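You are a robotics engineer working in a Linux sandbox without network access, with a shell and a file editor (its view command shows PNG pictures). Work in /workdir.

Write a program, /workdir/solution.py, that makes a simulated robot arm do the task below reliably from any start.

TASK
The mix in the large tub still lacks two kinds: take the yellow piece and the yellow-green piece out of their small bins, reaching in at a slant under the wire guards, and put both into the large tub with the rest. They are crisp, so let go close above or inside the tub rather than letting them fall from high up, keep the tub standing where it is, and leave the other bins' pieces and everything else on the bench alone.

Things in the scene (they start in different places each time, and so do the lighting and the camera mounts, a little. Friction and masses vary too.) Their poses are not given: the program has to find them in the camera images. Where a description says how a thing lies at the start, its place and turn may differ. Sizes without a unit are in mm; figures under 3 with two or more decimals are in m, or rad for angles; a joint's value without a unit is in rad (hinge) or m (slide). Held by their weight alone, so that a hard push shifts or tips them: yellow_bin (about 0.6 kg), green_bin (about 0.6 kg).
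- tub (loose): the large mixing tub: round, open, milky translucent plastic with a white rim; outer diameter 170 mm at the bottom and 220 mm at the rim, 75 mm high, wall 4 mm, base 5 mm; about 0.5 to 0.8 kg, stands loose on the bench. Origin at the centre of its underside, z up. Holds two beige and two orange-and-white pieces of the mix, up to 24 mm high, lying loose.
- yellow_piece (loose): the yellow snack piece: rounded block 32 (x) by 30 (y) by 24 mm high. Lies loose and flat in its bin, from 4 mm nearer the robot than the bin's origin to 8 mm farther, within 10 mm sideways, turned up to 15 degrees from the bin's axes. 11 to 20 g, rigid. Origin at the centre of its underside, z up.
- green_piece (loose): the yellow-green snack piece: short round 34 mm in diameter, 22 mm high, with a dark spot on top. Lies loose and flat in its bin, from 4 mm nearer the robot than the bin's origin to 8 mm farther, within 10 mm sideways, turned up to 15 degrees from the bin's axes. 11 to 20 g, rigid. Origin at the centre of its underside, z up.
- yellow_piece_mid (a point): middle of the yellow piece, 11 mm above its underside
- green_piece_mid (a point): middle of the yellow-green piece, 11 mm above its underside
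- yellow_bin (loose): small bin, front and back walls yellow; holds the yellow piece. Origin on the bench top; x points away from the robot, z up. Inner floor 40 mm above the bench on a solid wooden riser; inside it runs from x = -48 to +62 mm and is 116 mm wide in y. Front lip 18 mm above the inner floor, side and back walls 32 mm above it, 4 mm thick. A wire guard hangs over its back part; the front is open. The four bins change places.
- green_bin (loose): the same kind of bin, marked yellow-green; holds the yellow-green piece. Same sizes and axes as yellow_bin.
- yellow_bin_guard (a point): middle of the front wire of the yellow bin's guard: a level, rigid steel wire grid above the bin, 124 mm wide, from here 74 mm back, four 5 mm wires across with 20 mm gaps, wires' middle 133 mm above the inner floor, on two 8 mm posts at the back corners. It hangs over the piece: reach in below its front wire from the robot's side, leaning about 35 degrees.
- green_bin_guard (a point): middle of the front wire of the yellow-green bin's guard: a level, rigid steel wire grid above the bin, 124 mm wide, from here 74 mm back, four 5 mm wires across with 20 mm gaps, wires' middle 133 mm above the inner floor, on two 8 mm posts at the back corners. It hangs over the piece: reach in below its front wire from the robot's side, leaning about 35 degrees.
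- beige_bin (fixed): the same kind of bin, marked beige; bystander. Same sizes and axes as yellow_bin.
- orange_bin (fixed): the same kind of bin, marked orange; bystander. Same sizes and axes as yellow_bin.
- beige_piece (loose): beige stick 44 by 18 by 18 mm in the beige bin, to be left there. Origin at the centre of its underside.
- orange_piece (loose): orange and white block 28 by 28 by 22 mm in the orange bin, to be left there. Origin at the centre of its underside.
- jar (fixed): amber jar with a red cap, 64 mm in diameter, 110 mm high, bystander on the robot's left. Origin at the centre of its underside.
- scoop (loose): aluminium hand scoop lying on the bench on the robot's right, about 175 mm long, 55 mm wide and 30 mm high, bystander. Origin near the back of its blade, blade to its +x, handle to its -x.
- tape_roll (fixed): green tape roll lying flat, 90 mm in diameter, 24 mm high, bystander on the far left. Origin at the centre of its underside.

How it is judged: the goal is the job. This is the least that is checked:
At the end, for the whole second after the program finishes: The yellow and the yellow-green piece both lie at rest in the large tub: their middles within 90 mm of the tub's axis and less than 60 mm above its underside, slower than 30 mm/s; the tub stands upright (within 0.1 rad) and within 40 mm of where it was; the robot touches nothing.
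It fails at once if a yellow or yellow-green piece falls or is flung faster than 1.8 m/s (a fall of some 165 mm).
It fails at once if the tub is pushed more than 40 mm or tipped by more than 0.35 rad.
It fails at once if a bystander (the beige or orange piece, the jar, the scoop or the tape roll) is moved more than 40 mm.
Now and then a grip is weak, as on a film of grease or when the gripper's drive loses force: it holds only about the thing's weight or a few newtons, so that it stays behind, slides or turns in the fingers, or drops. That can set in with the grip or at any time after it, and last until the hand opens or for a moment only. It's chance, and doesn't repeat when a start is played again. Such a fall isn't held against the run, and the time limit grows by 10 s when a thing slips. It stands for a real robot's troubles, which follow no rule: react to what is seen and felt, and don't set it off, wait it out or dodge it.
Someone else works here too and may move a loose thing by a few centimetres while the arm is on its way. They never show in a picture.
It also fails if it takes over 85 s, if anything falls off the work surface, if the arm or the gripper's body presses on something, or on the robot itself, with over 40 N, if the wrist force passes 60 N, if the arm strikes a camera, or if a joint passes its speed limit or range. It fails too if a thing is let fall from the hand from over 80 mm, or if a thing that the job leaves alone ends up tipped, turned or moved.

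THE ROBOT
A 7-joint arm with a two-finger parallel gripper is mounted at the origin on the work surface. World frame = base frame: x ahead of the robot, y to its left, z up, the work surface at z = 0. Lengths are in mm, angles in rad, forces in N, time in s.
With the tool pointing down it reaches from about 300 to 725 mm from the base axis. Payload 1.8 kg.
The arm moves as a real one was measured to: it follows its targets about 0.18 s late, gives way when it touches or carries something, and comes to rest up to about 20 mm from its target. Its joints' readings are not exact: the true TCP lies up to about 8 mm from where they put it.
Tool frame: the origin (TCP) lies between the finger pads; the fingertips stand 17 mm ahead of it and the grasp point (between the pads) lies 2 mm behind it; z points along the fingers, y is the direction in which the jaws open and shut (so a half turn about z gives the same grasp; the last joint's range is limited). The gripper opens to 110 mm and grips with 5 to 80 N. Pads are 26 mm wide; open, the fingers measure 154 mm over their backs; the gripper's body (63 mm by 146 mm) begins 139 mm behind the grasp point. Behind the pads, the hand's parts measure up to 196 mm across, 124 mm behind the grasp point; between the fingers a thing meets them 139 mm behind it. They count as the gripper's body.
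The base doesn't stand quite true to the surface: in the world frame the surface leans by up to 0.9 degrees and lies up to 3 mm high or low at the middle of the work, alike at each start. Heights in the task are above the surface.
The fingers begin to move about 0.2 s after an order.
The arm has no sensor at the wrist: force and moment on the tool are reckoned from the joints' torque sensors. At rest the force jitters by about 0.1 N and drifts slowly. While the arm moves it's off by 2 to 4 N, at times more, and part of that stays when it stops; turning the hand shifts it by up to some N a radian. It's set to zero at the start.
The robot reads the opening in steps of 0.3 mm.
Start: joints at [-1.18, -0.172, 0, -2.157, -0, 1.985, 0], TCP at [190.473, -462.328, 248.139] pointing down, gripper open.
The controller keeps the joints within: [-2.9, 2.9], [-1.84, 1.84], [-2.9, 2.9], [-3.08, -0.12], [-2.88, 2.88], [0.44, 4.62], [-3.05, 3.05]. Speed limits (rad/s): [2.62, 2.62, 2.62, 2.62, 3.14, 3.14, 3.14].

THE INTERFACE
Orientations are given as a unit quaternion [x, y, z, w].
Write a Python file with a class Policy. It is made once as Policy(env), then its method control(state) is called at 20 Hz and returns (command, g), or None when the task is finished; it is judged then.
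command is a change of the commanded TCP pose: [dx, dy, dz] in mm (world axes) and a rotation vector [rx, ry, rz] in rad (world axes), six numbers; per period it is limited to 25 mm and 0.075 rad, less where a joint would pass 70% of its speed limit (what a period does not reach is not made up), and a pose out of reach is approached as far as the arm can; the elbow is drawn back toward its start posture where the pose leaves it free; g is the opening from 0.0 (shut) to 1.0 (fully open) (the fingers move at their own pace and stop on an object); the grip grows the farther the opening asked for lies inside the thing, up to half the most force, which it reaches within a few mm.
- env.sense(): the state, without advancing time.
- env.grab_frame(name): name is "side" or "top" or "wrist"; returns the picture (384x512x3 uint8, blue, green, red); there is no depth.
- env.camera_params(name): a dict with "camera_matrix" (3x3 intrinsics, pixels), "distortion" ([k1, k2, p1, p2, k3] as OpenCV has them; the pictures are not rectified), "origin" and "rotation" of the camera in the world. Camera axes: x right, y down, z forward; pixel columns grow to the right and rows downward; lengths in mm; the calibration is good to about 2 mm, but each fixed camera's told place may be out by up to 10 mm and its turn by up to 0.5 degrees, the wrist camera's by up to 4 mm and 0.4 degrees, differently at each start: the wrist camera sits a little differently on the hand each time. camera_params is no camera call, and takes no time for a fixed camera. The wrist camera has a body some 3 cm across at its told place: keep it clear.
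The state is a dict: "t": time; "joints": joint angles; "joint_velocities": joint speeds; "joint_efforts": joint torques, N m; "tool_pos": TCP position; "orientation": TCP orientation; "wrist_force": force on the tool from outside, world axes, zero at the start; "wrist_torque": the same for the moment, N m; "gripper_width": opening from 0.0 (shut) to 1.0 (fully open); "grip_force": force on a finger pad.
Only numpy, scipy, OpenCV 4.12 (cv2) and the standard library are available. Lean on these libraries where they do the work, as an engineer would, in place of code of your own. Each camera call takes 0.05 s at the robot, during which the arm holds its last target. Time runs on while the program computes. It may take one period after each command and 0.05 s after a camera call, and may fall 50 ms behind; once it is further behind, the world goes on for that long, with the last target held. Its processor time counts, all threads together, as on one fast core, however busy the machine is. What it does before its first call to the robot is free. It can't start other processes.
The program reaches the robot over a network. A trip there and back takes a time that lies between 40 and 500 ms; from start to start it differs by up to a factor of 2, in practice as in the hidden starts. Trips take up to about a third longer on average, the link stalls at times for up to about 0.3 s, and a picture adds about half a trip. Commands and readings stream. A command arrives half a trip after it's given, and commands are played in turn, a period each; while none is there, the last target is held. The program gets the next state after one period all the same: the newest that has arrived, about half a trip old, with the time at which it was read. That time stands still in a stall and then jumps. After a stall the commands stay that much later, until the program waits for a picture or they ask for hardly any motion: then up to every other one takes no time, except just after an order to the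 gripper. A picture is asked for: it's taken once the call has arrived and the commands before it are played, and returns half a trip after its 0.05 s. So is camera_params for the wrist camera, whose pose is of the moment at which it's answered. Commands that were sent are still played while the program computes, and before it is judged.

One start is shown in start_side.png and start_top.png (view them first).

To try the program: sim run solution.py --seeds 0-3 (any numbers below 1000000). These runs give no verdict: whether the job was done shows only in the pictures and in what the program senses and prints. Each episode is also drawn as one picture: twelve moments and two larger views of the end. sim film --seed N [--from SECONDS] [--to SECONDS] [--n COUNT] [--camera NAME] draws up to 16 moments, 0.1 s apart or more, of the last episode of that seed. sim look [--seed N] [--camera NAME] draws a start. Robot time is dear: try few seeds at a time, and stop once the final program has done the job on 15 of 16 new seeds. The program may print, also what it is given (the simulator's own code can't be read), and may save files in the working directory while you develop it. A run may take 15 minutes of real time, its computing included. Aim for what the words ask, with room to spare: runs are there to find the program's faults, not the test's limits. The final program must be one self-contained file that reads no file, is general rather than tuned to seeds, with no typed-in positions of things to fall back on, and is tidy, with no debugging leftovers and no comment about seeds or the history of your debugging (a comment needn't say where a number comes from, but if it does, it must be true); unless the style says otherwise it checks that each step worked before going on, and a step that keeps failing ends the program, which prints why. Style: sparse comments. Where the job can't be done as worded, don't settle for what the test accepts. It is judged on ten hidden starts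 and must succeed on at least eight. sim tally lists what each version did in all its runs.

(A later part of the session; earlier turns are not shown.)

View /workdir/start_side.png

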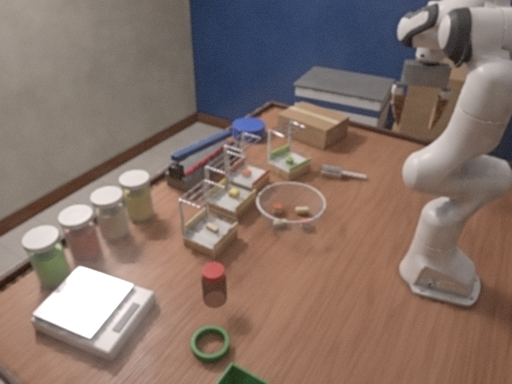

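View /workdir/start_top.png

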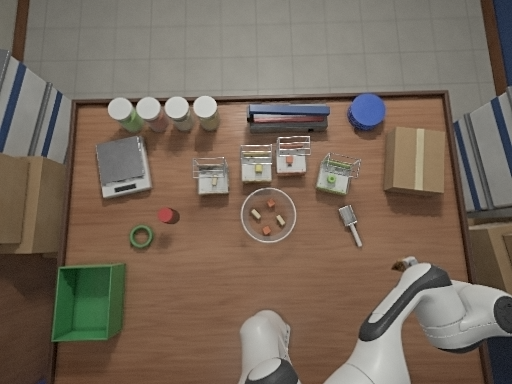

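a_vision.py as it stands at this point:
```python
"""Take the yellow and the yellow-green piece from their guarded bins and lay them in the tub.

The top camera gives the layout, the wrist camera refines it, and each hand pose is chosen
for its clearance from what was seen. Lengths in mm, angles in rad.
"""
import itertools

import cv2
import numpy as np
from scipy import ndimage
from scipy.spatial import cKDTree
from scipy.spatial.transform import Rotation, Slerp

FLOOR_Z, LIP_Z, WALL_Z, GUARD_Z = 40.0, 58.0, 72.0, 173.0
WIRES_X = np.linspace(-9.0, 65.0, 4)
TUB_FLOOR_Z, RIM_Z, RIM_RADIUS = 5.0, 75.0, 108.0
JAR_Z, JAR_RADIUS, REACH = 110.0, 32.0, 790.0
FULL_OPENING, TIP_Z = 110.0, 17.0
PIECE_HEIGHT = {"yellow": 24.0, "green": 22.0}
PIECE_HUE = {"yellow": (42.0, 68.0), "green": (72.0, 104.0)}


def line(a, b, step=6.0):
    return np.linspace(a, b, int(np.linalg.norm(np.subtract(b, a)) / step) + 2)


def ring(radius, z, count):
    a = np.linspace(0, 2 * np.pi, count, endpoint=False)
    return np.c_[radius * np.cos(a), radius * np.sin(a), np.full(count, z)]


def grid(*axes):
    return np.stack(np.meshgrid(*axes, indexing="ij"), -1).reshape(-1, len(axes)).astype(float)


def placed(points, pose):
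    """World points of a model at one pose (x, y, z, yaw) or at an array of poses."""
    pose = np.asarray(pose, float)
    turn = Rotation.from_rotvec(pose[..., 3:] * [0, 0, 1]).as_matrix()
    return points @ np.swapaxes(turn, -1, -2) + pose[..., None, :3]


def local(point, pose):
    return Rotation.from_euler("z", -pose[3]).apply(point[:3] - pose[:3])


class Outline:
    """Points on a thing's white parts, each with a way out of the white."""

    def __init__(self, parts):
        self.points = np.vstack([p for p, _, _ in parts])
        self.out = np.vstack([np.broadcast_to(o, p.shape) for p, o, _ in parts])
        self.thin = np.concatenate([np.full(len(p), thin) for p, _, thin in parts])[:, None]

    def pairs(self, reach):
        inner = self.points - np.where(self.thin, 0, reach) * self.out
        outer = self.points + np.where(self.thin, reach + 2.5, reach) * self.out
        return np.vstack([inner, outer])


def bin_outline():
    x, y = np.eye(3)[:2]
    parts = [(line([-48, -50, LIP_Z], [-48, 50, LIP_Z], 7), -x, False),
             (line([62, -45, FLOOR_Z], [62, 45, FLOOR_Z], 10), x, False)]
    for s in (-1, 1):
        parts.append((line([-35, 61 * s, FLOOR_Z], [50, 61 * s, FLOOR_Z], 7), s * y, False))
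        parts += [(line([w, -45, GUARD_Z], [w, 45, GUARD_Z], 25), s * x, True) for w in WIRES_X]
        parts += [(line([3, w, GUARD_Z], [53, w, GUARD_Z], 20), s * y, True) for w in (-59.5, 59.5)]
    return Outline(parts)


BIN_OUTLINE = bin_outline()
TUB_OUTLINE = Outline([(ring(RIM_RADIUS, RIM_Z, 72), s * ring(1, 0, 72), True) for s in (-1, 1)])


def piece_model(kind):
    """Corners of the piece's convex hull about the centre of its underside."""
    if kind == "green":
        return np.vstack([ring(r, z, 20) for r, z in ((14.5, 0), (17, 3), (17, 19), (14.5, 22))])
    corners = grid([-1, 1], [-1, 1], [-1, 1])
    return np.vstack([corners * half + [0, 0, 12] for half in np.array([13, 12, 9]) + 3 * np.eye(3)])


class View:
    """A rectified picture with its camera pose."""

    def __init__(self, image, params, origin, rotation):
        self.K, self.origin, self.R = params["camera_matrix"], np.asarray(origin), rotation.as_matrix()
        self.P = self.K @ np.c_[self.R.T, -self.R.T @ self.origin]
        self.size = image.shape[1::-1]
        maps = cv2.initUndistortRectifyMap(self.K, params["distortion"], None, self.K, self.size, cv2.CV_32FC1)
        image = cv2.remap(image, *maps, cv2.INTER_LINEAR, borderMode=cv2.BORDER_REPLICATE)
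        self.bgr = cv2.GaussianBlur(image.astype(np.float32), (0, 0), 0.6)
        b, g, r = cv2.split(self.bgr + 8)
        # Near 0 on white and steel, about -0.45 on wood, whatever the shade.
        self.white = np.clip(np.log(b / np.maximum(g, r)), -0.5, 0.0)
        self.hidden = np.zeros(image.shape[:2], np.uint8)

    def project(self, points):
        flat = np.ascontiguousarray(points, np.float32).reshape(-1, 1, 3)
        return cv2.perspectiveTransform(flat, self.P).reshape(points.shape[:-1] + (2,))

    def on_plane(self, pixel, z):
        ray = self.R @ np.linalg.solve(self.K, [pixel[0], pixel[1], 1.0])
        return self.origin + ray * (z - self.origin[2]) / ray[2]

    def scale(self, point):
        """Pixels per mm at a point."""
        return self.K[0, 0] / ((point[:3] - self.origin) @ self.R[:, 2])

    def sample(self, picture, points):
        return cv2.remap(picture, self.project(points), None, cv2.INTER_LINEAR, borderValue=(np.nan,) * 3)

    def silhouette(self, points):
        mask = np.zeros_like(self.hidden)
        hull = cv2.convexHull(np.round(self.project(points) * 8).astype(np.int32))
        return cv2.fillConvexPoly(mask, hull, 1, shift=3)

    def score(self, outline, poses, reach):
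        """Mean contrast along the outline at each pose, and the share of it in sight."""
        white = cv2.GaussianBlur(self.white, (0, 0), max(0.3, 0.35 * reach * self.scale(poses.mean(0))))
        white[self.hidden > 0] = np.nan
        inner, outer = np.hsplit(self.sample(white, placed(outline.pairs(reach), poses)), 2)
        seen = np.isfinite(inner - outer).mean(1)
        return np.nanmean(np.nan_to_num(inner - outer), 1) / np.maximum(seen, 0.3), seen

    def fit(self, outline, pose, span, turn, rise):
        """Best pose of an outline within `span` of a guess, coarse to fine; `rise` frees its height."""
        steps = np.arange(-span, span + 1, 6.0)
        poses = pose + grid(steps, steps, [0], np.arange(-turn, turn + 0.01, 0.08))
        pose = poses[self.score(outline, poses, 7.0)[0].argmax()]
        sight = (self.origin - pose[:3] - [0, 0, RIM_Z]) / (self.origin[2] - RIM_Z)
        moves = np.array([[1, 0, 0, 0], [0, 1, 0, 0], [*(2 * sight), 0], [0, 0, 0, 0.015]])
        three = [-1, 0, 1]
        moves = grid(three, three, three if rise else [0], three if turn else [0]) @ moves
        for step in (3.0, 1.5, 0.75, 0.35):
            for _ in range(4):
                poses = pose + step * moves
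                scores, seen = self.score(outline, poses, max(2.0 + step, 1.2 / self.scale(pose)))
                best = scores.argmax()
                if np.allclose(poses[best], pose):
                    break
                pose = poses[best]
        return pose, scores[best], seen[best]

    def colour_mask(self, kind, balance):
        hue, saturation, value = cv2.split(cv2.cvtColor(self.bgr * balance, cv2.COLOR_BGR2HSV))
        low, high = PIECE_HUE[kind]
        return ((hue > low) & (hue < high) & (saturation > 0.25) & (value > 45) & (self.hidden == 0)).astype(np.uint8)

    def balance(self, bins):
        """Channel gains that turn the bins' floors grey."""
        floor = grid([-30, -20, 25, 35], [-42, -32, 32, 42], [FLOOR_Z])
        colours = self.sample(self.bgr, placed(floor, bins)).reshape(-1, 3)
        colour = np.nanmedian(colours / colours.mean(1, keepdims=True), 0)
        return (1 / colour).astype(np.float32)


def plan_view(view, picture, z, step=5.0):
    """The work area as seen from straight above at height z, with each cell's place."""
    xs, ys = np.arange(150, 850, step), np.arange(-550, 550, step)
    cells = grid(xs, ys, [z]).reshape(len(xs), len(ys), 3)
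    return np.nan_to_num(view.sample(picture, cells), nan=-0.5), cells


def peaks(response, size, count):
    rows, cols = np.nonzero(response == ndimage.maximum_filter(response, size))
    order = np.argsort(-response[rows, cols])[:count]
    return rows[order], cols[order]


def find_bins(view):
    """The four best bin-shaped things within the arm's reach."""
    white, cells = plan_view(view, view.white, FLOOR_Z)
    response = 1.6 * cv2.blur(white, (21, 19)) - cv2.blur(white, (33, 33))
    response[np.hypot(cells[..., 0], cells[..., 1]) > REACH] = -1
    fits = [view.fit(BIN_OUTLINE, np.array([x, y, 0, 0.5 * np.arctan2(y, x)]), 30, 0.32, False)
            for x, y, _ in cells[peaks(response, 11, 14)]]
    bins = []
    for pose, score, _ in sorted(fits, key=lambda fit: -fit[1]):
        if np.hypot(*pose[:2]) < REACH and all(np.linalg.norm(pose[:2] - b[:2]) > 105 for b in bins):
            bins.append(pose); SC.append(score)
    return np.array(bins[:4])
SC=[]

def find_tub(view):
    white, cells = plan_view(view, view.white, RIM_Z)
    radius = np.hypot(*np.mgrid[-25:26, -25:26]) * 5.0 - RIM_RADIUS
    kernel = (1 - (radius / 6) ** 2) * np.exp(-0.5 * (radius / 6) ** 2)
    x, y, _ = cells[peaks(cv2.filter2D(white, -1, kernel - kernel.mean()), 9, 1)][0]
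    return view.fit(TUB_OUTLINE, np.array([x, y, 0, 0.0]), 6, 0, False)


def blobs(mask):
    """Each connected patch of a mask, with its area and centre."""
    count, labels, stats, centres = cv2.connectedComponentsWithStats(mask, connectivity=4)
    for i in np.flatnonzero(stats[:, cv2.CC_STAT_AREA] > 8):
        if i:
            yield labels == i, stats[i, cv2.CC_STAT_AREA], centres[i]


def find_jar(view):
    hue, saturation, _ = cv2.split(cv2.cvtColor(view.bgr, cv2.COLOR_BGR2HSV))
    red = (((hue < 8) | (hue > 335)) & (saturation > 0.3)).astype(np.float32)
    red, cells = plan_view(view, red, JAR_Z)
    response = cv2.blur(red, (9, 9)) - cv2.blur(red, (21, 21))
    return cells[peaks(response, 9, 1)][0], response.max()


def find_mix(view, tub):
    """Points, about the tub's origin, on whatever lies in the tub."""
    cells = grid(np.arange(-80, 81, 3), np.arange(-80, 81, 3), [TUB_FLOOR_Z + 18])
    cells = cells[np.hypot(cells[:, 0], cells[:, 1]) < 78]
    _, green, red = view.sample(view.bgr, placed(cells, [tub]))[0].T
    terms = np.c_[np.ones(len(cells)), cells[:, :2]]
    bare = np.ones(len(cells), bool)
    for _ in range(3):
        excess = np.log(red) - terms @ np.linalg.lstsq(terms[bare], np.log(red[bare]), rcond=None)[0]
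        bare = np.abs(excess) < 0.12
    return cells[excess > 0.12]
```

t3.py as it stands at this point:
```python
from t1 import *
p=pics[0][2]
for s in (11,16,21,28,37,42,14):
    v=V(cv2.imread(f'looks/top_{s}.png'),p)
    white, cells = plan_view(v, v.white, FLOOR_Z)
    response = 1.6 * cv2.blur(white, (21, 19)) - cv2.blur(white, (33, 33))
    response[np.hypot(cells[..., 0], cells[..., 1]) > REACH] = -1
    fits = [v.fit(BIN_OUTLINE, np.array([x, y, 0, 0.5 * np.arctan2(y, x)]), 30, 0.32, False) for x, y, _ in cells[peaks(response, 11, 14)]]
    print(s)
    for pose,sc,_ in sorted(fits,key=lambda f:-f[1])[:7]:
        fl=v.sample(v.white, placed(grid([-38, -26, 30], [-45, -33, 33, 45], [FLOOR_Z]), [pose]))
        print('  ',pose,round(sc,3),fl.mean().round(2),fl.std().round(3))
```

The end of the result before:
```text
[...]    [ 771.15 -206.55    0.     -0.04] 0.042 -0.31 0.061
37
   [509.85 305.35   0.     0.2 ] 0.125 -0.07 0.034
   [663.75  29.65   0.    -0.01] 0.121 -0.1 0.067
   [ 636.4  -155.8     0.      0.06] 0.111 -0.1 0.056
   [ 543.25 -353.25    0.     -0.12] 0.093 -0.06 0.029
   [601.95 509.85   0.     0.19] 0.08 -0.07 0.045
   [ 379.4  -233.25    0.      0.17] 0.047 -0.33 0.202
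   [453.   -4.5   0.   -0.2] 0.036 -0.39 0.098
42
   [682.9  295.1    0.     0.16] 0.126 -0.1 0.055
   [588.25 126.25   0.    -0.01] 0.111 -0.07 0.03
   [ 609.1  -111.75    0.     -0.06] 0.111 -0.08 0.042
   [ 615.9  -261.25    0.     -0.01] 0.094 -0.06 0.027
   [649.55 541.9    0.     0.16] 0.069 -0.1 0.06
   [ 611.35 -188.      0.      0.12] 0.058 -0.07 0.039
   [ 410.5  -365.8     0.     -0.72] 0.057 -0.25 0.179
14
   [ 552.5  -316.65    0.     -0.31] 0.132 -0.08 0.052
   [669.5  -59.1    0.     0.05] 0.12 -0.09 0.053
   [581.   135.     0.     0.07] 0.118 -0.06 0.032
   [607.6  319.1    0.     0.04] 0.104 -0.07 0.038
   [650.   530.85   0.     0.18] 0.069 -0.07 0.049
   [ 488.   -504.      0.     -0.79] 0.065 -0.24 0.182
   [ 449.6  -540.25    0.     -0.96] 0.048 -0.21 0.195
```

```bash
cd /workdir; cat > solution.py <<'E'
"""Take the yellow and the yellow-green piece from their guarded bins and lay them in the tub.

The top camera gives the layout, the wrist camera refines it, and each hand pose is chosen
for its clearance from what was seen. Lengths in mm, angles in rad. A thing's pose is
(x, y, z, yaw); a hand pose is (x, y, z, yaw, lean), leaning back from the way it heads.
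"""
import cv2
import numpy as np
from scipy import ndimage
from scipy.spatial import cKDTree
from scipy.spatial.transform import Rotation

FLOOR_Z, LIP_Z, WALL_Z, GUARD_Z = 40.0, 58.0, 72.0, 173.0
WIRES_X = np.linspace(-9.0, 65.0, 4)
TUB_FLOOR_Z, TUB_FLOOR_RADIUS, RIM_Z, RIM_RADIUS = 5.0, 81.0, 75.0, 108.0
JAR_Z, JAR_RADIUS = 110.0, 32.0
PIECE_HUE = {"yellow": (53.0, 11.0), "green": (86.0, 18.0)}  # centre and spread, degrees

PERIOD, REACH, FULL_OPENING = 0.05, 790.0, 110.0
SHOULDER, TCP_TO_WRIST, WRIST_OFFSET, TIGHTEST_FOLD = np.array([0, 0, 333.0]), 331.0, 88.0, 265.0
TIP_Z, TIP_HALF_WIDTH = 17.0, 12.0
SAFE_Z, SLANT, STANDOFF = 225.0, np.radians(35), 45.0
FLOOR_GAP, DROP_GAP = 4.0, 9.0
OPENINGS, SHUT, THINNEST = (60.0, 50.0), 13.0, 18.0
TRIES = 5


class Setback(Exception):
    """A step did not work and may be tried again."""


class Bump(Setback):
    pass


# Geometry

def line(a, b, step=6.0):
    return np.linspace(a, b, int(np.linalg.norm(np.subtract(b, a)) / step) + 2)


def ring(radius, z, count):
    a = np.linspace(0, 2 * np.pi, count, endpoint=False)
    return np.c_[radius * np.cos(a), radius * np.sin(a), np.full(count, z)]


def grid(*axes):
    return np.stack(np.meshgrid(*axes, indexing="ij"), -1).reshape(-1, len(axes)).astype(float)


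def apart(a, b):
    return np.linalg.norm(a[..., :2] - b[..., :2], axis=-1)


def bearing(point):
    return np.arctan2(point[1], point[0])


def placed(points, pose):
    """World points of a model at one pose or at an array of poses."""
    pose = np.asarray(pose, float)
    turn = Rotation.from_rotvec(pose[..., 3:] * [0, 0, 1]).as_matrix()
    return points @ np.swapaxes(turn, -1, -2) + pose[..., None, :3]


def attitude(hand):
    yaw, lean = np.moveaxis(np.asarray(hand)[..., 3:], -1, 0)
    return Rotation.from_euler("ZYX", np.stack([yaw, -lean, np.full_like(yaw, np.pi)], -1))


def reachable(hand):
    """The same pose, leaning less if the elbow would otherwise fold too tightly."""
    options = np.tile(hand, (24, 1))
    options[:, 4] = np.linspace(hand[4], 0, 24)
    axis = attitude(options).apply([0, 0, 1])
    arm = options[:, :3] - TCP_TO_WRIST * axis - SHOULDER
    along = np.sum(arm * axis, 1)
    across = np.sqrt(np.sum(arm ** 2, 1) - along ** 2) - WRIST_OFFSET
    roomy = np.hypot(along, across) >= TIGHTEST_FOLD
    return options[roomy.argmax() if roomy.any() else -1]


def drawn_back(hand, distance):
    return reachable(hand - np.r_[distance * attitude(hand).apply([0, 0, 1]), 0, 0])


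def drawn_up(hand, z):
    """The hand drawn back along its own axis to height z."""
    return drawn_back(hand, max(0.0, z - hand[2]) / np.cos(hand[4]))


def at_height(hand, z):
    return reachable(np.r_[hand[:2], z, hand[3:]])


def bin_walls(heights):
    corners = [(-50, 60), (64, 60), (64, -60), (-50, -60), (-50, 60)]
    tops = (WALL_Z, WALL_Z, WALL_Z, LIP_Z)
    return np.vstack([line([*a, top - h], [*b, top - h], 8)
                      for a, b, top in zip(corners, corners[1:], tops) for h in heights])


def piece_model(kind):
    """Corners of the piece's convex hull about the centre of its underside."""
    if kind == "green":
        return np.vstack([ring(r, z, 20) for r, z in ((14.5, 0), (17, 3), (17, 19), (14.5, 22))])
    corners = grid([-1, 1], [-1, 1], [-1, 1])
    return np.vstack([corners * half + [0, 0, 12] for half in np.array([13, 12, 9]) + 3 * np.eye(3)])


BIN_SOLID = np.vstack([bin_walls((0, 20, 42))]
                      + [line([x, -60, GUARD_Z], [x, 60, GUARD_Z], 8) for x in WIRES_X]
                      + [line([WIRES_X[0], y, GUARD_Z], [WIRES_X[-1], y, GUARD_Z], 8) for y in (-60, 60)]
                      + [line([62, y, WALL_Z], [62, y, GUARD_Z], 8) for y in (-58, 58)])
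TUB_SOLID = np.vstack([ring(RIM_RADIUS, RIM_Z, 80), ring(99, 48, 60), ring(90, 22, 60)])
JAR_SOLID = np.vstack([ring(JAR_RADIUS, z, 20) for z in (20, 50, 80, JAR_Z)] + [ring(14, JAR_Z, 6)])


def hand_boxes(opening, holding=False):
    """Tool-frame boxes (low corner, high corner, wanted margin) for one half of the hand."""
    y = opening / 2
    fingers = ((5, TIP_Z, 8, 6), (-10, 5, 14, 6), (-30, -10, 22, 8), (-60, -30, 33, 12), (-105, -60, 40, 16))
    boxes = [(-13, y, back, 13, y + thick, front, margin) for back, front, thick, margin in fingers]
    boxes += [(-16, y, -141, 16, y + 43, -105, 18), (-32, -1, -215, 32, 73, -141, 18),
              (52, -1, -222, 86, 38, -187, 25), (-55, -1, -380, 55, 55, -215, 25)]
    if holding:
        boxes.append((-24, -1, -6, 14, 17, 32, 15))
    return np.array(boxes, np.float32)


def crowding(hands, boxes, obstacles):
    """Cost of cutting into the wanted margins along some hand poses, and the least clearance."""
    hands = np.asarray(hands)
    near = obstacles[apart(obstacles, hands[:, None]).min(0) < 230]
    points = ((near - hands[:, None, :3]) @ attitude(hands).as_matrix()).reshape(-1, 3).astype(np.float32)
    points[:, 1] = np.abs(points[:, 1])
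    points = points[(np.abs(points[:, 0] - 15) < 100) & (points[:, 1] < 100) & (points[:, 2] < 50)]
    outside = np.maximum(boxes[:, None, :3] - points, points - boxes[:, None, 3:6])
    distance = np.linalg.norm(np.maximum(outside, 0), axis=2) + np.minimum(outside.max(2), 0)
    gaps = distance.min(1, initial=50.0) - 2.5
    return np.sum(np.maximum(1 - gaps / boxes[:, 6], 0) ** 2), gaps.min()


# Vision

class Outline:
    """Points on the edges or thin lines of a thing's white parts, each with a way out of the white."""

    def __init__(self, parts):
        self.points = np.vstack([p for p, _, _ in parts])
        self.out = np.vstack([np.broadcast_to(o, p.shape) for p, o, _ in parts])
        self.thin = np.concatenate([np.full(len(p), thin) for p, _, thin in parts])[:, None]

    def pairs(self, reach):
        inner = self.points - np.where(self.thin, 0, reach) * self.out
        outer = self.points + np.where(self.thin, reach + 2.5, reach) * self.out
        return np.vstack([inner, outer])


def bin_outline():
    x, y = np.eye(3)[:2]
    parts = [(line([-48, -50, LIP_Z], [-48, 50, LIP_Z], 7), -x, False),
             (line([62, -45, FLOOR_Z], [62, 45, FLOOR_Z], 10), x, False)]
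    for s in (-1, 1):
        parts.append((line([-35, 61 * s, FLOOR_Z], [50, 61 * s, FLOOR_Z], 7), s * y, False))
        parts += [(line([w, -45, GUARD_Z], [w, 45, GUARD_Z], 25), s * x, True) for w in WIRES_X]
        parts += [(line([3, w, GUARD_Z], [53, w, GUARD_Z], 20), s * y, True) for w in (-59.5, 59.5)]
    return Outline(parts)


BIN_OUTLINE = bin_outline()
TUB_OUTLINE = Outline([(ring(RIM_RADIUS, RIM_Z, 72), s * ring(1, 0, 72), True) for s in (-1, 1)])
BIN_FLOOR = grid([-38, -26, 30], [-45, -33, 33, 45], [FLOOR_Z])
BIN_MIDDLE = grid([-4, 2, 8], [-10, -5, 0, 5, 10], [FLOOR_Z + 20])
BIN_PAINT = (grid([-54, -47], [-63, 63], [FLOOR_Z - 4, LIP_Z]), grid([61, 68], [-63, 63], [FLOOR_Z, WALL_Z + 1]))


class View:
    """A rectified picture with its camera pose."""

    def __init__(self, image, params, origin, rotation):
        self.K, self.origin, self.R = params["camera_matrix"], np.asarray(origin), rotation.as_matrix()
        self.P = self.K @ np.c_[self.R.T, -self.R.T @ self.origin]
        image = cv2.undistort(image, self.K, params["distortion"])
        self.hidden = cv2.dilate((image.max(2) == 0).astype(np.uint8), None, iterations=2)
        self.bgr = cv2.GaussianBlur(image.astype(np.float32), (0, 0), 0.6)
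        b, g, r = cv2.split(self.bgr + 8)
        # Near 0 on white and steel, about -0.45 on wood, in light or shade.
        self.white = np.clip(np.log(b / np.maximum(g, r)), -0.5, 0.0)

    def project(self, points):
        flat = np.ascontiguousarray(points, np.float32).reshape(-1, 1, 3)
        return cv2.perspectiveTransform(flat, self.P).reshape(points.shape[:-1] + (2,))

    def on_plane(self, pixel, z):
        ray = self.R @ np.linalg.solve(self.K, [pixel[0], pixel[1], 1.0])
        return self.origin + ray * (z - self.origin[2]) / ray[2]

    def scale(self, point):
        """Pixels per mm at a point."""
        return self.K[0, 0] / max((point[:3] - self.origin) @ self.R[:, 2], 100.0)

    def sample(self, picture, points):
        return cv2.remap(picture, self.project(points), None, cv2.INTER_LINEAR, borderValue=(np.nan,) * 3)

    def plan(self, picture, z, fill):
        """The work area at height z in 5 mm cells, and each cell's place."""
        xs, ys = np.arange(150, 850, 5), np.arange(-550, 550, 5)
        cells = grid(xs, ys, [z]).reshape(len(xs), len(ys), 3)
        return np.nan_to_num(self.sample(picture, cells), nan=fill), cells

    def paint(self, picture, points, value):
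        hull = cv2.convexHull(np.round(self.project(points) * 8).astype(np.int32))
        cv2.fillConvexPoly(picture, hull, value, shift=3)

    def score(self, outline, poses, reach):
        """Mean contrast along the outline at each pose, and the share of it in sight."""
        white = cv2.GaussianBlur(self.white, (0, 0), max(0.3, 0.35 * reach * self.scale(poses.mean(0))))
        white[self.hidden > 0] = np.nan
        inner, outer = np.hsplit(self.sample(white, placed(outline.pairs(reach), poses)), 2)
        seen = np.isfinite(inner - outer).mean(1)
        return np.nan_to_num(inner - outer).mean(1) / np.maximum(seen, 0.4), seen

    def fit(self, outline, pose, span, turn, rise):
        """Best pose within `span` and `turn` of a guess, coarse to fine; `rise` frees the height."""
        steps = np.arange(-span, span + 1, 6.0)
        poses = pose + grid(steps, steps, [0], np.arange(-turn, turn + 0.01, 0.08))
        pose = poses[self.score(outline, poses, 7.0)[0].argmax()]
        sight = (self.origin - pose[:3] - [0, 0, RIM_Z]) / (self.origin[2] - RIM_Z)
        moves = np.array([[1, 0, 0, 0], [0, 1, 0, 0], [*(2 * sight), 0], [0, 0, 0, 0.015]])
        three = [0, -1, 1]
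        moves = grid(three, three, three if rise else [0], three if turn else [0]) @ moves
        for step in (3.0, 1.5, 0.75, 0.35):
            for _ in range(4):
                poses = pose + step * moves
                scores, seen = self.score(outline, poses, max(2.0 + step, 1.2 / self.scale(pose)))
                best = scores.argmax()
                pose = poses[best]
                if best == 0:
                    break
        return pose, scores[best], seen[best]

    def likeness(self, kind, bins):
        """How like the piece's colour each pixel is, 0 to 1; NaN where hidden or a bin is painted."""
        floors = self.sample(self.bgr, placed(BIN_FLOOR, bins)).reshape(-1, 3) + 1
        floors = floors / floors.mean(1, keepdims=True)
        floors = np.vstack([floors[np.ptp(floors, axis=1) < 0.15], np.ones(3, np.float32)])
        hue, saturation, _ = cv2.split(cv2.cvtColor(self.bgr / np.median(floors, 0), cv2.COLOR_BGR2HSV))
        centre, spread = PIECE_HUE[kind]
        like = np.clip((saturation - 0.12) / 0.17, 0, 1) * np.exp(-((hue - centre) / spread) ** 4)
        hidden = self.hidden.copy()
        for pose in bins:
            for wall in BIN_PAINT:
                self.paint(hidden, placed(wall, pose), 1)
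        like[hidden > 0] = np.nan
        return like


def peaks(response, size, count):
    rows, cols = np.nonzero(response == ndimage.maximum_filter(response, size))
    order = np.argsort(-response[rows, cols])[:count]
    return rows[order], cols[order]


def find_bins(view):
    """The four things within reach that look most like a bin with a piece in it."""
    white, cells = view.plan(view.white, FLOOR_Z, -0.5)
    response = 1.6 * cv2.blur(white, (21, 19)) - cv2.blur(white, (33, 33))
    response[np.hypot(cells[..., 0], cells[..., 1]) > REACH] = -1
    ranked = []
    for cell in cells[peaks(response, 11, 14)]:
        pose, score, _ = view.fit(BIN_OUTLINE, np.r_[cell[:2], 0, 0.5 * bearing(cell)], 30, 0.32, False)
        floor, middle = (view.sample(view.white, placed(p, [pose])) for p in (BIN_FLOOR, BIN_MIDDLE))
        ranked.append((score + 0.2 * floor.mean() + 0.5 * min(np.median(floor) - middle.min(), 0.08), pose))
    bins = []
    for _, pose in sorted(ranked, key=lambda item: -item[0]):
        if np.hypot(*pose[:2]) < REACH and all(apart(pose, other) > 105 for other in bins):
            bins.append(pose)
    return np.array(bins[:4])


def find_tub(view):
    white, cells = view.plan(view.white, RIM_Z, -0.5)
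    off_rim = (np.hypot(*np.mgrid[-25:26, -25:26]) * 5.0 - RIM_RADIUS) / 6
    kernel = (1 - off_rim ** 2) * np.exp(-0.5 * off_rim ** 2)
    cell = cells[peaks(cv2.filter2D(white, -1, kernel - kernel.mean()), 9, 1)][0]
    pose, score, _ = view.fit(TUB_OUTLINE, np.r_[cell[:2], 0, 0], 6, 0, False)
    return pose if score > 0.035 else None


def find_jar(view):
    hue, saturation, _ = cv2.split(cv2.cvtColor(view.bgr, cv2.COLOR_BGR2HSV))
    red, cells = view.plan((((hue < 8) | (hue > 335)) & (saturation > 0.3)).astype(np.float32), JAR_Z, 0)
    cell = cells[peaks(cv2.blur(red, (9, 9)) - cv2.blur(red, (21, 21)), 9, 1)][0]
    return np.r_[cell[:2], 0, 0]


def find_mix(view, tub):
    """Points, about the tub's origin, on top of whatever lies in the tub."""
    cells = grid(np.arange(-78, 79, 3), np.arange(-78, 79, 3), [TUB_FLOOR_Z + 22])
    cells = cells[np.hypot(cells[:, 0], cells[:, 1]) < 78]
    red = np.log(view.sample(view.bgr, placed(cells, [tub]))[0, :, 2] + 1)
    terms, bare = np.c_[np.ones(len(cells)), cells[:, :2]], slice(None)
    for _ in range(3):
        excess = red - terms @ np.linalg.lstsq(terms[bare], red[bare], rcond=None)[0]
        bare = np.abs(excess) < 0.12
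    mix = cells[excess > 0.12]
    return mix[cKDTree(mix).query_ball_point(mix, 7, return_length=True) >= 8]


def find_clutter(view):
    """Points on pale or green things, taken as low obstacles: the scoop and the tape roll."""
    odd = (view.white > -0.2) | (view.bgr[..., 1] > view.bgr[..., 2] * 1.2)
    odd, cells = view.plan(odd.astype(np.float32), 28.0, 0)
    return cells[ndimage.binary_opening(odd > 0.5, np.ones((2, 2)))]


def piece_response(view, kind, bins):
    """Plan view of how much each place looks like the piece."""
    like, cells = view.plan(view.likeness(kind, bins), FLOOR_Z, 0)
    return 1.3 * cv2.blur(like, (5, 5)) - 2 * cv2.blur(like, (13, 13)), cells


def match_piece(view, like, kind, guess, span):
    """Slide the piece's silhouette over the colour map near a guess: (pose, quality from 0 to 1)."""
    evidence = np.nan_to_num(2 * like - 1, nan=-0.1)
    middle, scale = guess[:3] + [0, 0, 12], view.scale(guess)
    half, reach = int(36 * scale) + 2, int(span * scale) + 1
    centre = view.project(middle)
    window = cv2.getRectSubPix(np.pad(evidence, 1), (2 * (half + reach) + 1,) * 2, (centre + 1).tolist())
    best = (guess, 0.0)
    for yaw in np.arange(0, np.pi, np.pi / 24) if kind == "yellow" else [0.0]:
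        corners = view.project(placed(piece_model(kind), np.r_[guess[:3], yaw])) - centre + half
        shape = np.zeros((2 * half + 1,) * 2, np.float32)
        cv2.fillConvexPoly(shape, cv2.convexHull(np.round(corners * 8).astype(np.int32)), 1, shift=3)
        core = cv2.GaussianBlur(shape, (0, 0), 1.5 * scale)
        around = (cv2.GaussianBlur(shape, (0, 0), 5 * scale) > 0.05) * (1 - core)
        kernel = core / core.sum() - around / around.sum()
        _, quality, _, peak = cv2.minMaxLoc(cv2.matchTemplate(window, kernel / 2, cv2.TM_CCORR))
        if quality > best[1]:
            best = np.r_[view.on_plane(centre + peak - reach, middle[2])[:2], guess[2], yaw], quality
    return best


class Scene:
    """What is known of the bench, in the frame that the arm's readings give."""

    def __init__(self, view):
        self.bins, self.tub, self.jar = find_bins(view), find_tub(view), find_jar(view)
        if len(self.bins) < 4 or self.tub is None:
            raise Setback("the four bins and the tub are not all in sight")
        self.mix = find_mix(view, self.tub)
        clutter = find_clutter(view)
        self.clutter = clutter[(apart(clutter, self.bins[:, None]).min(0) > 125) & (apart(clutter, self.tub) > 125)]
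        self.top_error, self.aligned = np.zeros(4), False
        self.pieces, self.background = {}, {}
        for kind in PIECE_HUE:
            response, cells = piece_response(view, kind, self.bins)
            in_bins = np.where(apart(cells, self.bins[:, None, None]).min(0) < 35, response, 0)
            if in_bins.max() < 0.15:
                raise Setback(f"no {kind} piece is in sight in the bins")
            self.pieces[kind] = self.resting(view, cells[peaks(in_bins, 5, 1)][0])
            self.background[kind] = ndimage.maximum_filter(response, 3) * (apart(cells, self.pieces[kind]) > 35)

    def bin_under(self, point):
        for i, pose in enumerate(self.bins):
            x, y, _ = Rotation.from_euler("z", -pose[3]).apply(point[:3] - pose[:3])
            if -50 < x < 64 and abs(y) < 60:
                return i
        return None

    def in_tub(self, point):
        return apart(point, self.tub) < TUB_FLOOR_RADIUS + 5

    def ground(self, point):
        """Height of what a piece at this place lies on."""
        if (i := self.bin_under(point)) is not None:
            return self.bins[i, 2] + FLOOR_Z
        return self.tub[2] + TUB_FLOOR_Z * self.in_tub(point)

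    def resting(self, view, point):
        """Pose of a piece seen in the direction of a point."""
        pixel = view.project(point[:3])
        for z in (FLOOR_Z, 0.0):
            place = view.on_plane(pixel, z + 14)
            if self.bin_under(place) is not None:
                break
        return np.r_[place[:2], self.ground(place), 0]

    def obstacles(self, leaving_out):
        points = [placed(BIN_SOLID, self.bins).reshape(-1, 3), placed(TUB_SOLID, self.tub),
                  placed(JAR_SOLID, self.jar), placed(self.mix, self.tub), self.clutter]
        points += [placed(piece_model(k), pose) for k, pose in self.pieces.items() if k != leaving_out]
        return np.vstack(points)

    def shift(self, offset):
        for pose in (self.bins, self.tub, self.jar, self.top_error, *self.pieces.values()):
            pose += offset
        self.clutter += offset[:3]

    def move_with(self, pose, fitted, carried):
        for piece in carried:
            piece[:3] += fitted[:3] - pose[:3]
        pose[:] = fitted

    def refit_bin(self, view, i, rise=True):
        pose, score, seen = view.fit(BIN_OUTLINE, self.bins[i], 54, 0.24, rise)
        others = np.delete(self.bins, i, 0)
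        if score < 0.07 or seen < 0.45 or abs(pose[2]) > 25 or apart(others, pose).min() < 90:
            return False
        if not self.aligned:
            self.shift((pose - self.bins[i]) * [1, 1, 1, 0] * (apart(pose, self.bins[i]) < 25))
            self.aligned = True
        self.move_with(self.bins[i], pose, [p for p in self.pieces.values() if self.bin_under(p) == i])
        return True

    def refit_tub(self, view, rise=True):
        pose, score, seen = view.fit(TUB_OUTLINE, self.tub, 66, 0, rise)
        if score < 0.05 or seen < 0.4 or abs(pose[2]) > 25:
            return False
        self.move_with(self.tub, pose, [p for p in self.pieces.values() if self.in_tub(p)])
        return True

    def refit_near(self, view, point):
        """Update the bins and the tub around a point; False if a bin under it cannot be made out."""
        under = self.bin_under(point)
        distances = apart(self.bins, point)
        found = [i for i in np.argsort(distances) if distances[i] < 240 and self.refit_bin(view, i)]
        if apart(self.tub, point) < 200:
            self.refit_tub(view)
        return under is None or under in found

    def refit_piece(self, view, kind, span):
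        like, pose = view.likeness(kind, self.bins), self.pieces[kind]
        for reach in (span, 8):
            pose, quality = match_piece(view, like, kind, pose, reach)
            pose[:3] = self.resting(view, pose[:3] + [0, 0, 14])[:3]
        if quality > 0.45:
            self.pieces[kind] = pose
        return quality > 0.45

    def search(self, view, kind):
        """Places where the top camera sees a piece that was not there at first, likeliest first."""
        for i in range(len(self.bins)):
            self.refit_bin(view, i, rise=False)
        self.refit_tub(view, rise=False)
        response, cells = piece_response(view, kind, self.bins)
        response -= np.maximum(self.background[kind], 0)
        where = peaks(response, 9, 3)
        return [self.resting(view, cell) for cell, strength in zip(cells[where], response[where]) if strength > 0.1]


# Planning

def plan_grasp(scene, kind):
    """The hand pose and opening for the piece with the most room on the way in."""
    piece, obstacles = scene.pieces[kind], scene.obstacles(kind)
    obstacles = obstacles[apart(obstacles, piece) < 300]
    under = scene.bin_under(piece)
    if under is None:
        heading, slant, turns, leans = bearing(piece), 0.0, np.linspace(-1.5, 1.5, 21), [0.0, 0.2, 0.4]
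    else:
        heading, slant, turns = scene.bins[under, 3], SLANT, np.linspace(-0.7, 0.7, 15)
        leans = SLANT + np.radians([-12, -6, 0, 6])
    options = []
    for turn, lean, opening in grid(turns, leans, OPENINGS):
        skew = abs((heading + turn - piece[3] + np.pi / 4) % (np.pi / 2) - np.pi / 4) * (kind == "yellow")
        cost = 0.3 * turn ** 2 + 0.6 * skew ** 2 + 4 * (lean - slant) ** 2 + 0.015 * (OPENINGS[0] - opening)
        options.append((cost, heading + turn, lean, opening))
    best = (np.inf,)
    for cost, yaw, lean, opening in sorted(options):
        if cost > best[0]:
            break
        hand = reachable(np.r_[piece[:2], piece[2] + 25, yaw, lean])
        hand[:2] -= 4 * np.sin(hand[4]) * np.array([np.cos(yaw), np.sin(yaw)])
        hand[2] = piece[2] + FLOOR_GAP + TIP_Z * np.cos(hand[4]) + TIP_HALF_WIDTH * np.sin(hand[4])
        way = [hand] + [drawn_back(hand, d) for d in (25, 55, 90, 130, 180)]
        crowd, clearance = crowding(way, hand_boxes(opening), obstacles)
        if cost + 2 * crowd < best[0]:
            best = (cost + 2 * crowd, hand, opening, clearance)
    if best[3] < -2:
        raise Setback(f"there is no room for the hand around the {kind} piece")
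    return best[1:3]


def free_spot(scene, kind):
    """A bare place on the tub's floor, leaving another for the second piece if that is still to come."""
    spots = grid(np.arange(-40, 41, 4), np.arange(-40, 41, 4), [0])
    spots = spots[np.hypot(spots[:, 0], spots[:, 1]) <= 40] + scene.tub[:3]
    laid = [placed(piece_model(k), p) for k, p in scene.pieces.items() if k != kind and scene.in_tub(p)]
    taken = np.vstack([placed(scene.mix, scene.tub), placed(ring(TUB_FLOOR_RADIUS, 0, 60), scene.tub), *laid])
    room = cKDTree(taken[:, :2]).query(spots[:, :2])[0]
    if not laid:
        room = np.minimum(np.minimum(room, room[:, None]), apart(spots, spots[:, None]) - 19).max(0)
    return spots[room.argmax()]


def plan_release(scene, kind, held, opening):
    """The hand pose that has the piece, `held` in tool axes, just above a bare place in the tub."""
    spot, obstacles, options = free_spot(scene, kind), scene.obstacles(kind), []
    for turn in np.linspace(-0.9, 0.9, 13):
        hand = reachable(np.r_[spot[:2], 45, bearing(spot) + turn, 0.3])
        corners = attitude(hand).apply(held)
        hand[:3] = spot - np.r_[corners[:, :2].mean(0), corners[:, 2].min() - TUB_FLOOR_Z - DROP_GAP]
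        options.append((crowding([hand], hand_boxes(opening), obstacles)[0] + 0.3 * turn ** 2, hand))
    return min(options, key=lambda option: option[0])[1]


def plan_carry(scene, kind, grasp, release):
    """The lowest clear way from the grasp to above the tub."""
    obstacles, boxes = scene.obstacles(kind), hand_boxes(34, holding=True)
    for z in np.linspace(140, SAFE_Z, 5):
        way = [drawn_up(grasp, z), at_height(release, z)]
        if crowding(np.linspace(*way, 24), boxes, obstacles)[0] < 0.02:
            break
    return way


# Motion

class Arm:
    """Moves are generators that yield one command a period."""

    def __init__(self, env):
        self.env, self.state, self.opening, self.held_width = env, env.sense(), FULL_OPENING, None
        self.lenses = {name: env.camera_params(name) for name in ("top", "wrist")}
        self.anchor()
        wrist = self.lenses["wrist"]
        self.camera_offset = self.turn.inv().apply(wrist["origin"] - self.place)
        self.camera_turn = self.turn.inv() * Rotation.from_quat(wrist["rotation"])

    def anchor(self):
        """Start the next move from the measured pose, so that it makes up the tracking error."""
        self.place, self.turn = np.array(self.state["tool_pos"]), Rotation.from_quat(self.state["orientation"])

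    @property
    def pose(self):
        yaw, pitch, _ = self.turn.as_euler("ZYX")
        return np.r_[self.place, yaw, max(-pitch, 0.0)]

    @property
    def width(self):
        return self.state["gripper_width"] * FULL_OPENING

    def check_grip(self):
        if self.held_width and self.width < THINNEST:
            raise Setback("the piece slipped from the fingers")

    def rest(self):
        """Wait until the commands have played out and arm and fingers stand still."""
        past = []
        for tick in range(60):
            past.append((self.state["t"], np.r_[self.state["tool_pos"], self.width]))
            now, here = past[-1]
            before = [p for t, p in past if t <= now - 0.12]
            if tick >= 9 and now - past[0][0] > 0.45 and np.linalg.norm(here - before[-1]) < 0.6:
                break
            yield np.zeros(6)
        self.anchor()

    def move(self, hands, speed=260.0, force=20.0):
        """Pass through hand poses and come to rest; a bump stops the move and eases off."""
        steps, place, turn = [], self.place, self.turn
        for hand in hands:
            step = np.r_[hand[:3] - place, (attitude(hand) * turn.inv()).as_rotvec()]
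            count = int(max(np.linalg.norm(step[:3]) / speed, np.linalg.norm(step[3:]) / 0.8) / PERIOD) + 1
            steps += [step / count] * count
            place, turn = hand[:3], attitude(hand)
        ramp = 5 if speed > 100 else 1
        steps = ndimage.uniform_filter1d(np.pad(steps, ((ramp // 2,) * 2, (0, 0))), ramp, 0, mode="constant")
        start, sent = np.array(self.state["wrist_force"]), self.place.copy()
        for step in steps:
            push = self.state["wrist_force"] - start
            if np.linalg.norm(push) > force:
                back = self.state["tool_pos"] - sent + 3 * push / np.linalg.norm(push)
                count = int(np.linalg.norm(back) / 15) + 1
                yield from [np.r_[back / count, 0, 0, 0]] * count
                yield from self.rest()
                raise Bump(f"the hand met something ({np.linalg.norm(push):.0f} N)")
            self.check_grip()
            sent += step[:3]
            yield step
        yield from self.rest()
        self.check_grip()

    def grip(self, opening):
        self.opening, self.held_width = opening, None
        yield from self.rest()

    def look_from_top(self, correction=np.zeros(3)):
        lens = self.lenses["top"]
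        return View(self.env.grab_frame("top"), lens, lens["origin"] + correction, Rotation.from_quat(lens["rotation"]))

    def look(self):
        image = self.env.grab_frame("wrist")
        self.state = self.env.sense()
        self.anchor()
        view = View(image, self.lenses["wrist"], self.place + self.turn.apply(self.camera_offset),
                    self.turn * self.camera_turn)
        y = self.width / 2
        finger = np.vstack([grid([-14, 14], [y - 2, y + 6], [TIP_Z + 4]), grid([-17, 17], [y - 2, y + 45], [-70, -150])])
        for part in (finger, finger * [1, -1, 1], grid([-32, 34], [-120, 120], [-139, -160])):
            view.paint(view.hidden, self.place + self.turn.apply(part), 1)
        return view


class Policy:
    def __init__(self, env):
        self.arm, self.scene = Arm(env), None
        self.park = at_height(self.arm.pose, SAFE_Z + 25)
        self.steps = self.run()

    def control(self, state):
        self.arm.state = state
        command = next(self.steps, None)
        return None if command is None else (command, self.arm.opening / FULL_OPENING)

    def run(self):
        try:
            self.survey()
            for kind in sorted(PIECE_HUE, key=lambda k: apart(self.scene.pieces[k], self.park)):
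                yield from self.deliver(kind)
            print("Both pieces lie in the tub.")
        except Setback as reason:
            print(f"Stopping: {reason}.")

    def survey(self):
        for tries_left in reversed(range(TRIES)):
            try:
                self.scene = Scene(self.arm.look_from_top())
                return
            except Setback:
                if not tries_left:
                    raise

    def deliver(self, kind):
        for attempt in range(TRIES):
            try:
                yield from self.find(kind)
                if not self.scene.in_tub(self.scene.pieces[kind]):
                    yield from self.lay((yield from self.pick(kind)), kind)
                return
            except Setback as reason:
                print(f"{kind} piece, try {attempt + 1}: {reason}.")
                yield from self.withdraw(kind)
        raise Setback(f"the {kind} piece is not in the tub after {TRIES} tries")

    def cross_to(self, hand):
        """Go to a pose above the guards without dipping below their height on the way."""
        here = self.arm.pose
        rise = [drawn_up(here, SAFE_Z)] if here[2] < SAFE_Z - 15 else []
        way = np.linspace(rise[0] if rise else here, hand, 5)[1:]
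        yield from self.arm.move(rise + [reachable(pose) for pose in way], speed=330.0)

    def find(self, kind):
        """Hover where the wrist camera sees the piece; ask the top camera if it is not where expected."""
        scene = self.scene
        if (yield from self.inspect(kind)):
            return
        yield from self.cross_to(self.park)
        for place in scene.search(self.arm.look_from_top(scene.top_error[:3]), kind):
            scene.pieces[kind] = place
            if (yield from self.inspect(kind)):
                return
        raise Setback("the piece is nowhere in sight")

    def inspect(self, kind):
        scene, piece = self.scene, self.scene.pieces[kind]
        under = scene.bin_under(piece)
        yaw, lean = (bearing(piece), 0.3) if under is None else (scene.bins[under, 3], SLANT)
        self.arm.opening = FULL_OPENING
        yield from self.cross_to(drawn_up(np.r_[piece[:3] + [0, 0, 25], yaw, lean], SAFE_Z))
        view = self.arm.look()
        return scene.refit_near(view, piece.copy()) and scene.refit_piece(view, kind, 60)

    def pick(self, kind):
        """Reach in, look once more from close by and close on the piece; returns the grasp pose."""
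        arm, scene = self.arm, self.scene
        grasp, arm.opening = plan_grasp(scene, kind)
        way = [drawn_up(grasp, SAFE_Z), drawn_back(grasp, 110)]
        for _ in range(3):
            yield from arm.move(way + [drawn_back(grasp, STANDOFF)], speed=170.0, force=12.0)
            view = arm.look()
            if not (scene.refit_near(view, scene.pieces[kind].copy()) and scene.refit_piece(view, kind, 45)):
                raise Setback("the piece was lost from sight on the way in")
            before, (grasp, arm.opening) = grasp, plan_grasp(scene, kind)
            if apart(grasp, before) < 10 and np.abs(grasp - before)[3:].max() < 0.25:
                break
            way = [drawn_back(before, 80), drawn_back(grasp, 80)]
        else:
            raise Setback("the piece keeps changing place")
        yield from self.descend([drawn_back(grasp, STANDOFF - 8), grasp])
        yield from arm.grip(SHUT)
        if not THINNEST < arm.width < 48:
            raise Setback("the fingers did not close on the piece")
        arm.held_width = arm.width
        return arm.pose

    def descend(self, way):
        """Go slowly to the last pose of a way and trim the error; touching down just short of it is fine."""
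        arm, goal = self.arm, way[-1]
        try:
            yield from arm.move(way[:-1] + [goal + [0, 0, 2, 0, 0]], speed=60.0, force=8.0)
            if apart(arm.place, goal) > 3 or not -2 < arm.place[2] - goal[2] < 2.5:
                yield from arm.move([goal], speed=25.0, force=6.0)
        except Bump:
            if np.linalg.norm(arm.place - goal[:3]) > 14:
                raise

    def lay(self, grasp, kind):
        arm, scene = self.arm, self.scene
        held = attitude(grasp).inv().apply(placed(piece_model(kind), scene.pieces[kind]) - grasp[:3])
        held[:, 1] -= held[:, 1].mean()
        opening = arm.held_width + 12
        lifted, above = plan_carry(scene, kind, grasp, plan_release(scene, kind, held, opening))
        yield from arm.move([drawn_back(grasp, 40), lifted, above], speed=170.0, force=15.0)
        if not any(scene.refit_tub(arm.look()) for _ in range(2)):
            raise Setback("the tub is not where it was")
        release = plan_release(scene, kind, held, opening)
        yield from arm.move([at_height(release, 125), release + [0, 0, 22, 0, 0]], speed=140.0, force=12.0)
        yield from self.descend([release])
        yield from arm.grip(opening)
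        scene.pieces[kind] = np.r_[arm.place[:2] + arm.turn.apply(held.mean(0))[:2], scene.tub[2] + TUB_FLOOR_Z, 0]
        yield from arm.move([at_height(release, 90)], speed=200.0)
        arm.opening = FULL_OPENING
        yield from arm.move([drawn_up(arm.pose, 170)])
        view = arm.look()
        scene.refit_tub(view)
        if not (scene.refit_piece(view, kind, 40) and scene.in_tub(scene.pieces[kind])):
            raise Setback("the piece is not to be seen in the tub")

    def withdraw(self, kind):
        """After a setback, leave the piece be and back out the way the fingers point."""
        arm = self.arm
        yield from arm.rest()
        yield from arm.grip(max(arm.opening, OPENINGS[1]))
        yield from arm.move([drawn_back(arm.pose, 50), drawn_up(arm.pose, SAFE_Z)], speed=170.0, force=30.0)
E
cat > mkdbg.py <<'E'
import sys
s=open('solution.py').read()
s+='''

import pickle,time
np.set_printoptions(precision=2,suppress=True,linewidth=170)
_P=Policy; _L=[]; _PICS=[]; _A=[None]
def _T(): return round(_A[0].state['t'],1) if _A[0] else 0
def _wrap(obj,name,fmt):
    f=getattr(obj,name) if not isinstance(obj,dict) else obj[name]
    def g(*a,**k):
        t=time.process_time(); r=f(*a,**k); m=fmt(a,r)
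        if m: print(_T(),name,m,'cpu %.2f'%(time.process_time()-t))
        return r
    setattr(obj,name,g) if not isinstance(obj,dict) else obj.__setitem__(name,g)
_G=globals()
_wrap(View,'fit',lambda a,r: a[5] and f"{'bin' if a[1] is BIN_OUTLINE else 'tub'} {r[0]} d {r[0]-a[2]} s {r[1]:.2f} seen {r[2]:.2f}")
_wrap(_G,'match_piece',lambda a,r: a[4]==8 and f"{a[2]} {r[0]} q {r[1]:.2f}")
_wrap(_G,'plan_grasp',lambda a,r: f"{r} clr {crowding([r[0]]+[drawn_back(r[0],d) for d in (25,55,90,130,180)],hand_boxes(r[1]),a[0].obstacles(a[1]))}")
_wrap(_G,'plan_release',lambda a,r: f"{r}")
_wrap(_G,'plan_carry',lambda a,r: f"z {r[0][2]}")
_wrap(Scene,'search',lambda a,r: f"{r}")
_mv=Arm.move
def _move(s,hands,**k):
    f0=s.state['wrist_force'].copy(); n=len(_L)
    yield from _mv(s,hands,**k)
    print(_T(),'  move',hands[-1],'err',s.pose-hands[-1],'dFmax %.1f'%max(np.linalg.norm(l[0]['wrist_force']-f0) for l in _L[n:]),'dF',s.state['wrist_force']-f0,'w %.1f gf %.1f q4 %.2f'%(s.width,s.state['grip_force'],s.state['joints'][3]))
Arm.move=_move
class _Env:
    def __init__(s,e): s.e=e; s.sense=e.sense; s.camera_params=e.camera_params
    def grab_frame(s,n):
        im=s.e.grab_frame(n); _PICS.append((n,im,s.e.sense())); return im
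class Policy(_P):
    def __init__(s,env):
        super().__init__(_Env(env)); _A[0]=s.arm
    def control(s,st):
        r=super().control(st); _L.append((st,r))
        if r is None:
            s.arm.look_from_top()
            fn=f'd/r_{time.time_ns()//1000000}.pkl'; print('saved',fn,'q4min',min(l[0]['joints'][3] for l in _L))
            pickle.dump((_L,_PICS,s.arm.lenses,s.arm.camera_offset,s.arm.camera_turn.as_quat(),s.scene and s.scene.__dict__),open(fn,'wb'))
        return r
'''
if len(sys.argv)>1: s+=open(sys.argv[1]).read()
open('dbg.py','w').write(s)
E
cat > t4.py <<'E'
from solution import *
import solution,pickle,time
np.set_printoptions(precision=2,suppress=True,linewidth=170)
p=pickle.load(open('d/e1.pkl','rb'))[1][0][2]
for s in range(4,44):
    t=time.process_time()
    sc=Scene(View(cv2.imread(f'looks/top_{s}.png'),p,p['origin'],Rotation.from_quat(p['rotation']))); o=[s,round(time.process_time()-t,2),np.abs(sc.bins[:,1]).max().round()]
    for k in PIECE_HUE:
        t=time.process_time(); sc.pieces[k][3]=sc.bins[sc.bin_under(sc.pieces[k]),3]
        try:
            g,op=plan_grasp(sc,k); c=crowding([g]+[drawn_back(g,d) for d in (25,55,90,130,180)],hand_boxes(op),sc.obstacles(k))
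            held=attitude(g).inv().apply(placed(piece_model(k),sc.pieces[k])-g[:3]); r=plan_release(sc,k,held,44)
            o+=['|',np.array([g[3]-sc.pieces[k][3],np.degrees(g[4]),op,c[0],c[1],plan_carry(sc,k,g,r)[0][2],time.process_time()-t])]
        except Setback as e: o.append(e)
    print(*o)
E
OMP_NUM_THREADS=1 python3 t4.py
```

```text
4 0.51 259.0 | [  0.2   29.    50.     0.04   6.74 140.     0.24] | [  0.    23.    50.     0.09   6.25 182.5    0.52]
5 0.49 330.0 | [ -0.3   35.    50.     0.13   6.51 140.     0.37] | [ -0.4   41.    50.     0.29   5.84 140.     0.51]
6 0.5 307.0 | [ -0.1   29.    50.     0.02   9.93 140.     0.27] | [ -0.1   29.    50.     0.02   7.45 140.     0.47]
7 0.5 336.0 | [ -0.1   29.    50.     0.75   1.98 140.     0.56] | [ -0.3   35.    50.     0.11   7.02 140.     0.57]
8 0.58 309.0 | [  0.2   29.    50.     0.07   6.61 140.     0.29] | [ -0.2   29.    50.     0.08   5.98 140.     0.41]
9 0.51 271.0 | [  0.1   29.    50.     0.03   7.46 140.     0.22] | [  0.    29.    50.     0.02   9.58 140.     0.32]
10 0.51 322.0 | [  0.3   35.    50.     0.3    4.63 140.     0.52] | [  0.    29.    50.     0.02   8.31 140.     0.3 ]
11 0.48 302.0 | [ -0.1   29.    50.     0.01   9.55 140.     0.2 ] | [ -0.2   29.    50.     0.07   6.9  140.     0.41]
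12 0.49 301.0 | [ -0.1   29.    50.     0.02   7.63 140.     0.22] | [  0.    29.    50.     0.14   6.5  225.     0.57]
13 0.51 283.0 | [  0.    29.    50.     0.02   9.36 140.     0.2 ] | [ -0.1   29.    50.     0.01   9.98 140.     0.3 ]
14 0.51 319.0 | [ -0.1   29.    50.     0.07   6.39 140.     0.31] | [  0.3   35.    50.     0.15   7.62 140.     0.44]
15 0.5 308.0 | [  0.3   35.    50.     0.1    7.44 140.     0.39] | [  0.1   29.    50.     0.02   9.73 140.     0.29]
16 0.52 347.0 | [ -0.3   35.    50.     0.11   8.09 140.     0.37] | [ -0.1   29.    50.     0.02   7.49 140.     0.47]
17 0.66 341.0 | [ -0.1   29.    50.     0.02   9.04 140.     0.26] | [  0.3   35.    50.     0.33   5.04 140.     0.65]
18 0.76 314.0 | [  0.    29.    50.     0.02   8.01 140.     0.34] | [  0.    23.    50.     0.4    4.18 225.     0.75]
19 0.73 292.0 | [  0.5   41.    50.     0.2    6.16 140.     0.72] | [ -0.1   29.    50.     0.09   6.11 140.     0.71]
20 0.82 285.0 | [ -0.1   29.    50.     0.02   8.69 140.     0.34] | [ -0.1   29.    50.     0.01   8.21 140.     0.46]
21 0.81 318.0 | [  0.1   29.    50.     0.01   8.08 140.     0.4 ] | [ -0.2   35.    50.     0.14   6.75 140.     0.84]
22 0.86 289.0 | [  0.2   29.    50.     0.05   6.42 140.     0.46] | [  0.    29.    50.     0.02   7.86 140.     0.5 ]
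23 0.83 326.0 | [  0.1   29.    50.     0.02   7.38 140.     0.42] | [  0.3   35.    50.     0.13   7.62 140.     0.75]
24 0.82 262.0 | [  0.1   29.    50.     0.02   8.64 140.     0.41] | [ -0.1   29.    50.     0.04   7.15 140.     0.6 ]
25 0.6 311.0 | [ -0.1   29.    50.     0.02   9.25 140.     0.39] | [  0.2   29.    50.     0.04   6.9  140.     0.71]
26 0.89 280.0 | [  0.4   35.    50.     0.17   6.33 140.     0.86] | [  0.    29.    50.     0.02   7.96 140.     0.58]
27 0.8 355.0 | [  0.    29.    50.     0.01   7.7  140.     0.29] | [ -0.1   29.    50.     0.02   8.99 140.     0.54]
28 0.8 355.0 | [  0.1   29.    50.     0.06   6.39 140.     0.45] | [  0.1   29.    50.     0.01   9.8  140.     0.6 ]
29 0.91 350.0 | [  0.2   29.    50.     0.05   6.63 140.     0.46] | [  0.    29.    50.     0.02  10.28 140.     0.59]
30 0.87 301.0 | [  0.4   35.    50.     0.18   5.96 140.     0.81] | [  0.    29.    50.     0.01  10.17 140.     0.43]
31 0.81 335.0 | [  0.4   35.    50.     0.1    7.16 140.     0.64] | [  0.1   29.    50.     0.1    5.78 203.75   0.75]
32 0.65 324.0 | [ -0.1   29.    50.     0.03   7.47 140.     0.3 ] | [ -0.1   29.    50.     0.02   8.33 140.     0.48]
33 0.75 311.0 | [  0.    29.    50.     0.02   9.67 140.     0.22] | [  0.3   35.    50.     0.14   7.2  140.     0.5 ]
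34 0.84 310.0 | [  0.4   35.    50.     0.12   7.14 140.     0.76] | [ -0.1   29.    50.     0.01   8.22 140.     0.57]
35 0.82 206.0 | [ -0.3   35.    50.     0.23   5.04 140.     0.78] | [ -0.3   35.    50.     0.11   7.69 140.     0.87]
36 0.85 288.0 | [  0.2   29.    50.     0.04   6.75 140.     0.37] | [  0.1   29.    50.     0.06   6.28 140.     0.49]
37 0.64 353.0 | [ -0.2   29.    50.     0.09   5.84 140.     0.47] | [  0.1   29.    50.     0.1    6.12 140.     0.51]
38 0.68 260.0 | [  0.4   35.    50.     0.08   8.16 140.     0.63] | [ -0.1   29.    50.     0.08   7.11 140.     0.88]
39 0.84 212.0 | [ -0.1   29.    50.     0.02   8.08 140.     0.4 ] | [  0.    29.    50.     0.02  10.19 140.     0.54]
40 0.8 304.0 | [ -0.3   35.    50.     0.12   6.66 140.     0.67] | [  0.    29.    50.     0.01   9.94 140.     0.49]
41 0.8 303.0 | [ -0.1   29.    50.     0.04   7.01 140.     0.41] | [ -0.3   35.    50.     0.13   7.41 140.     0.79]
42 0.86 295.0 | [  0.1   29.    50.     0.02   8.23 140.     0.35] | [  0.    29.    50.     0.02   8.33 140.     0.36]
43 0.66 312.0 | [  0.    29.    50.     0.02   7.99 140.     0.24] | [  0.    29.    50.     0.02   8.19 140.     0.34]
```

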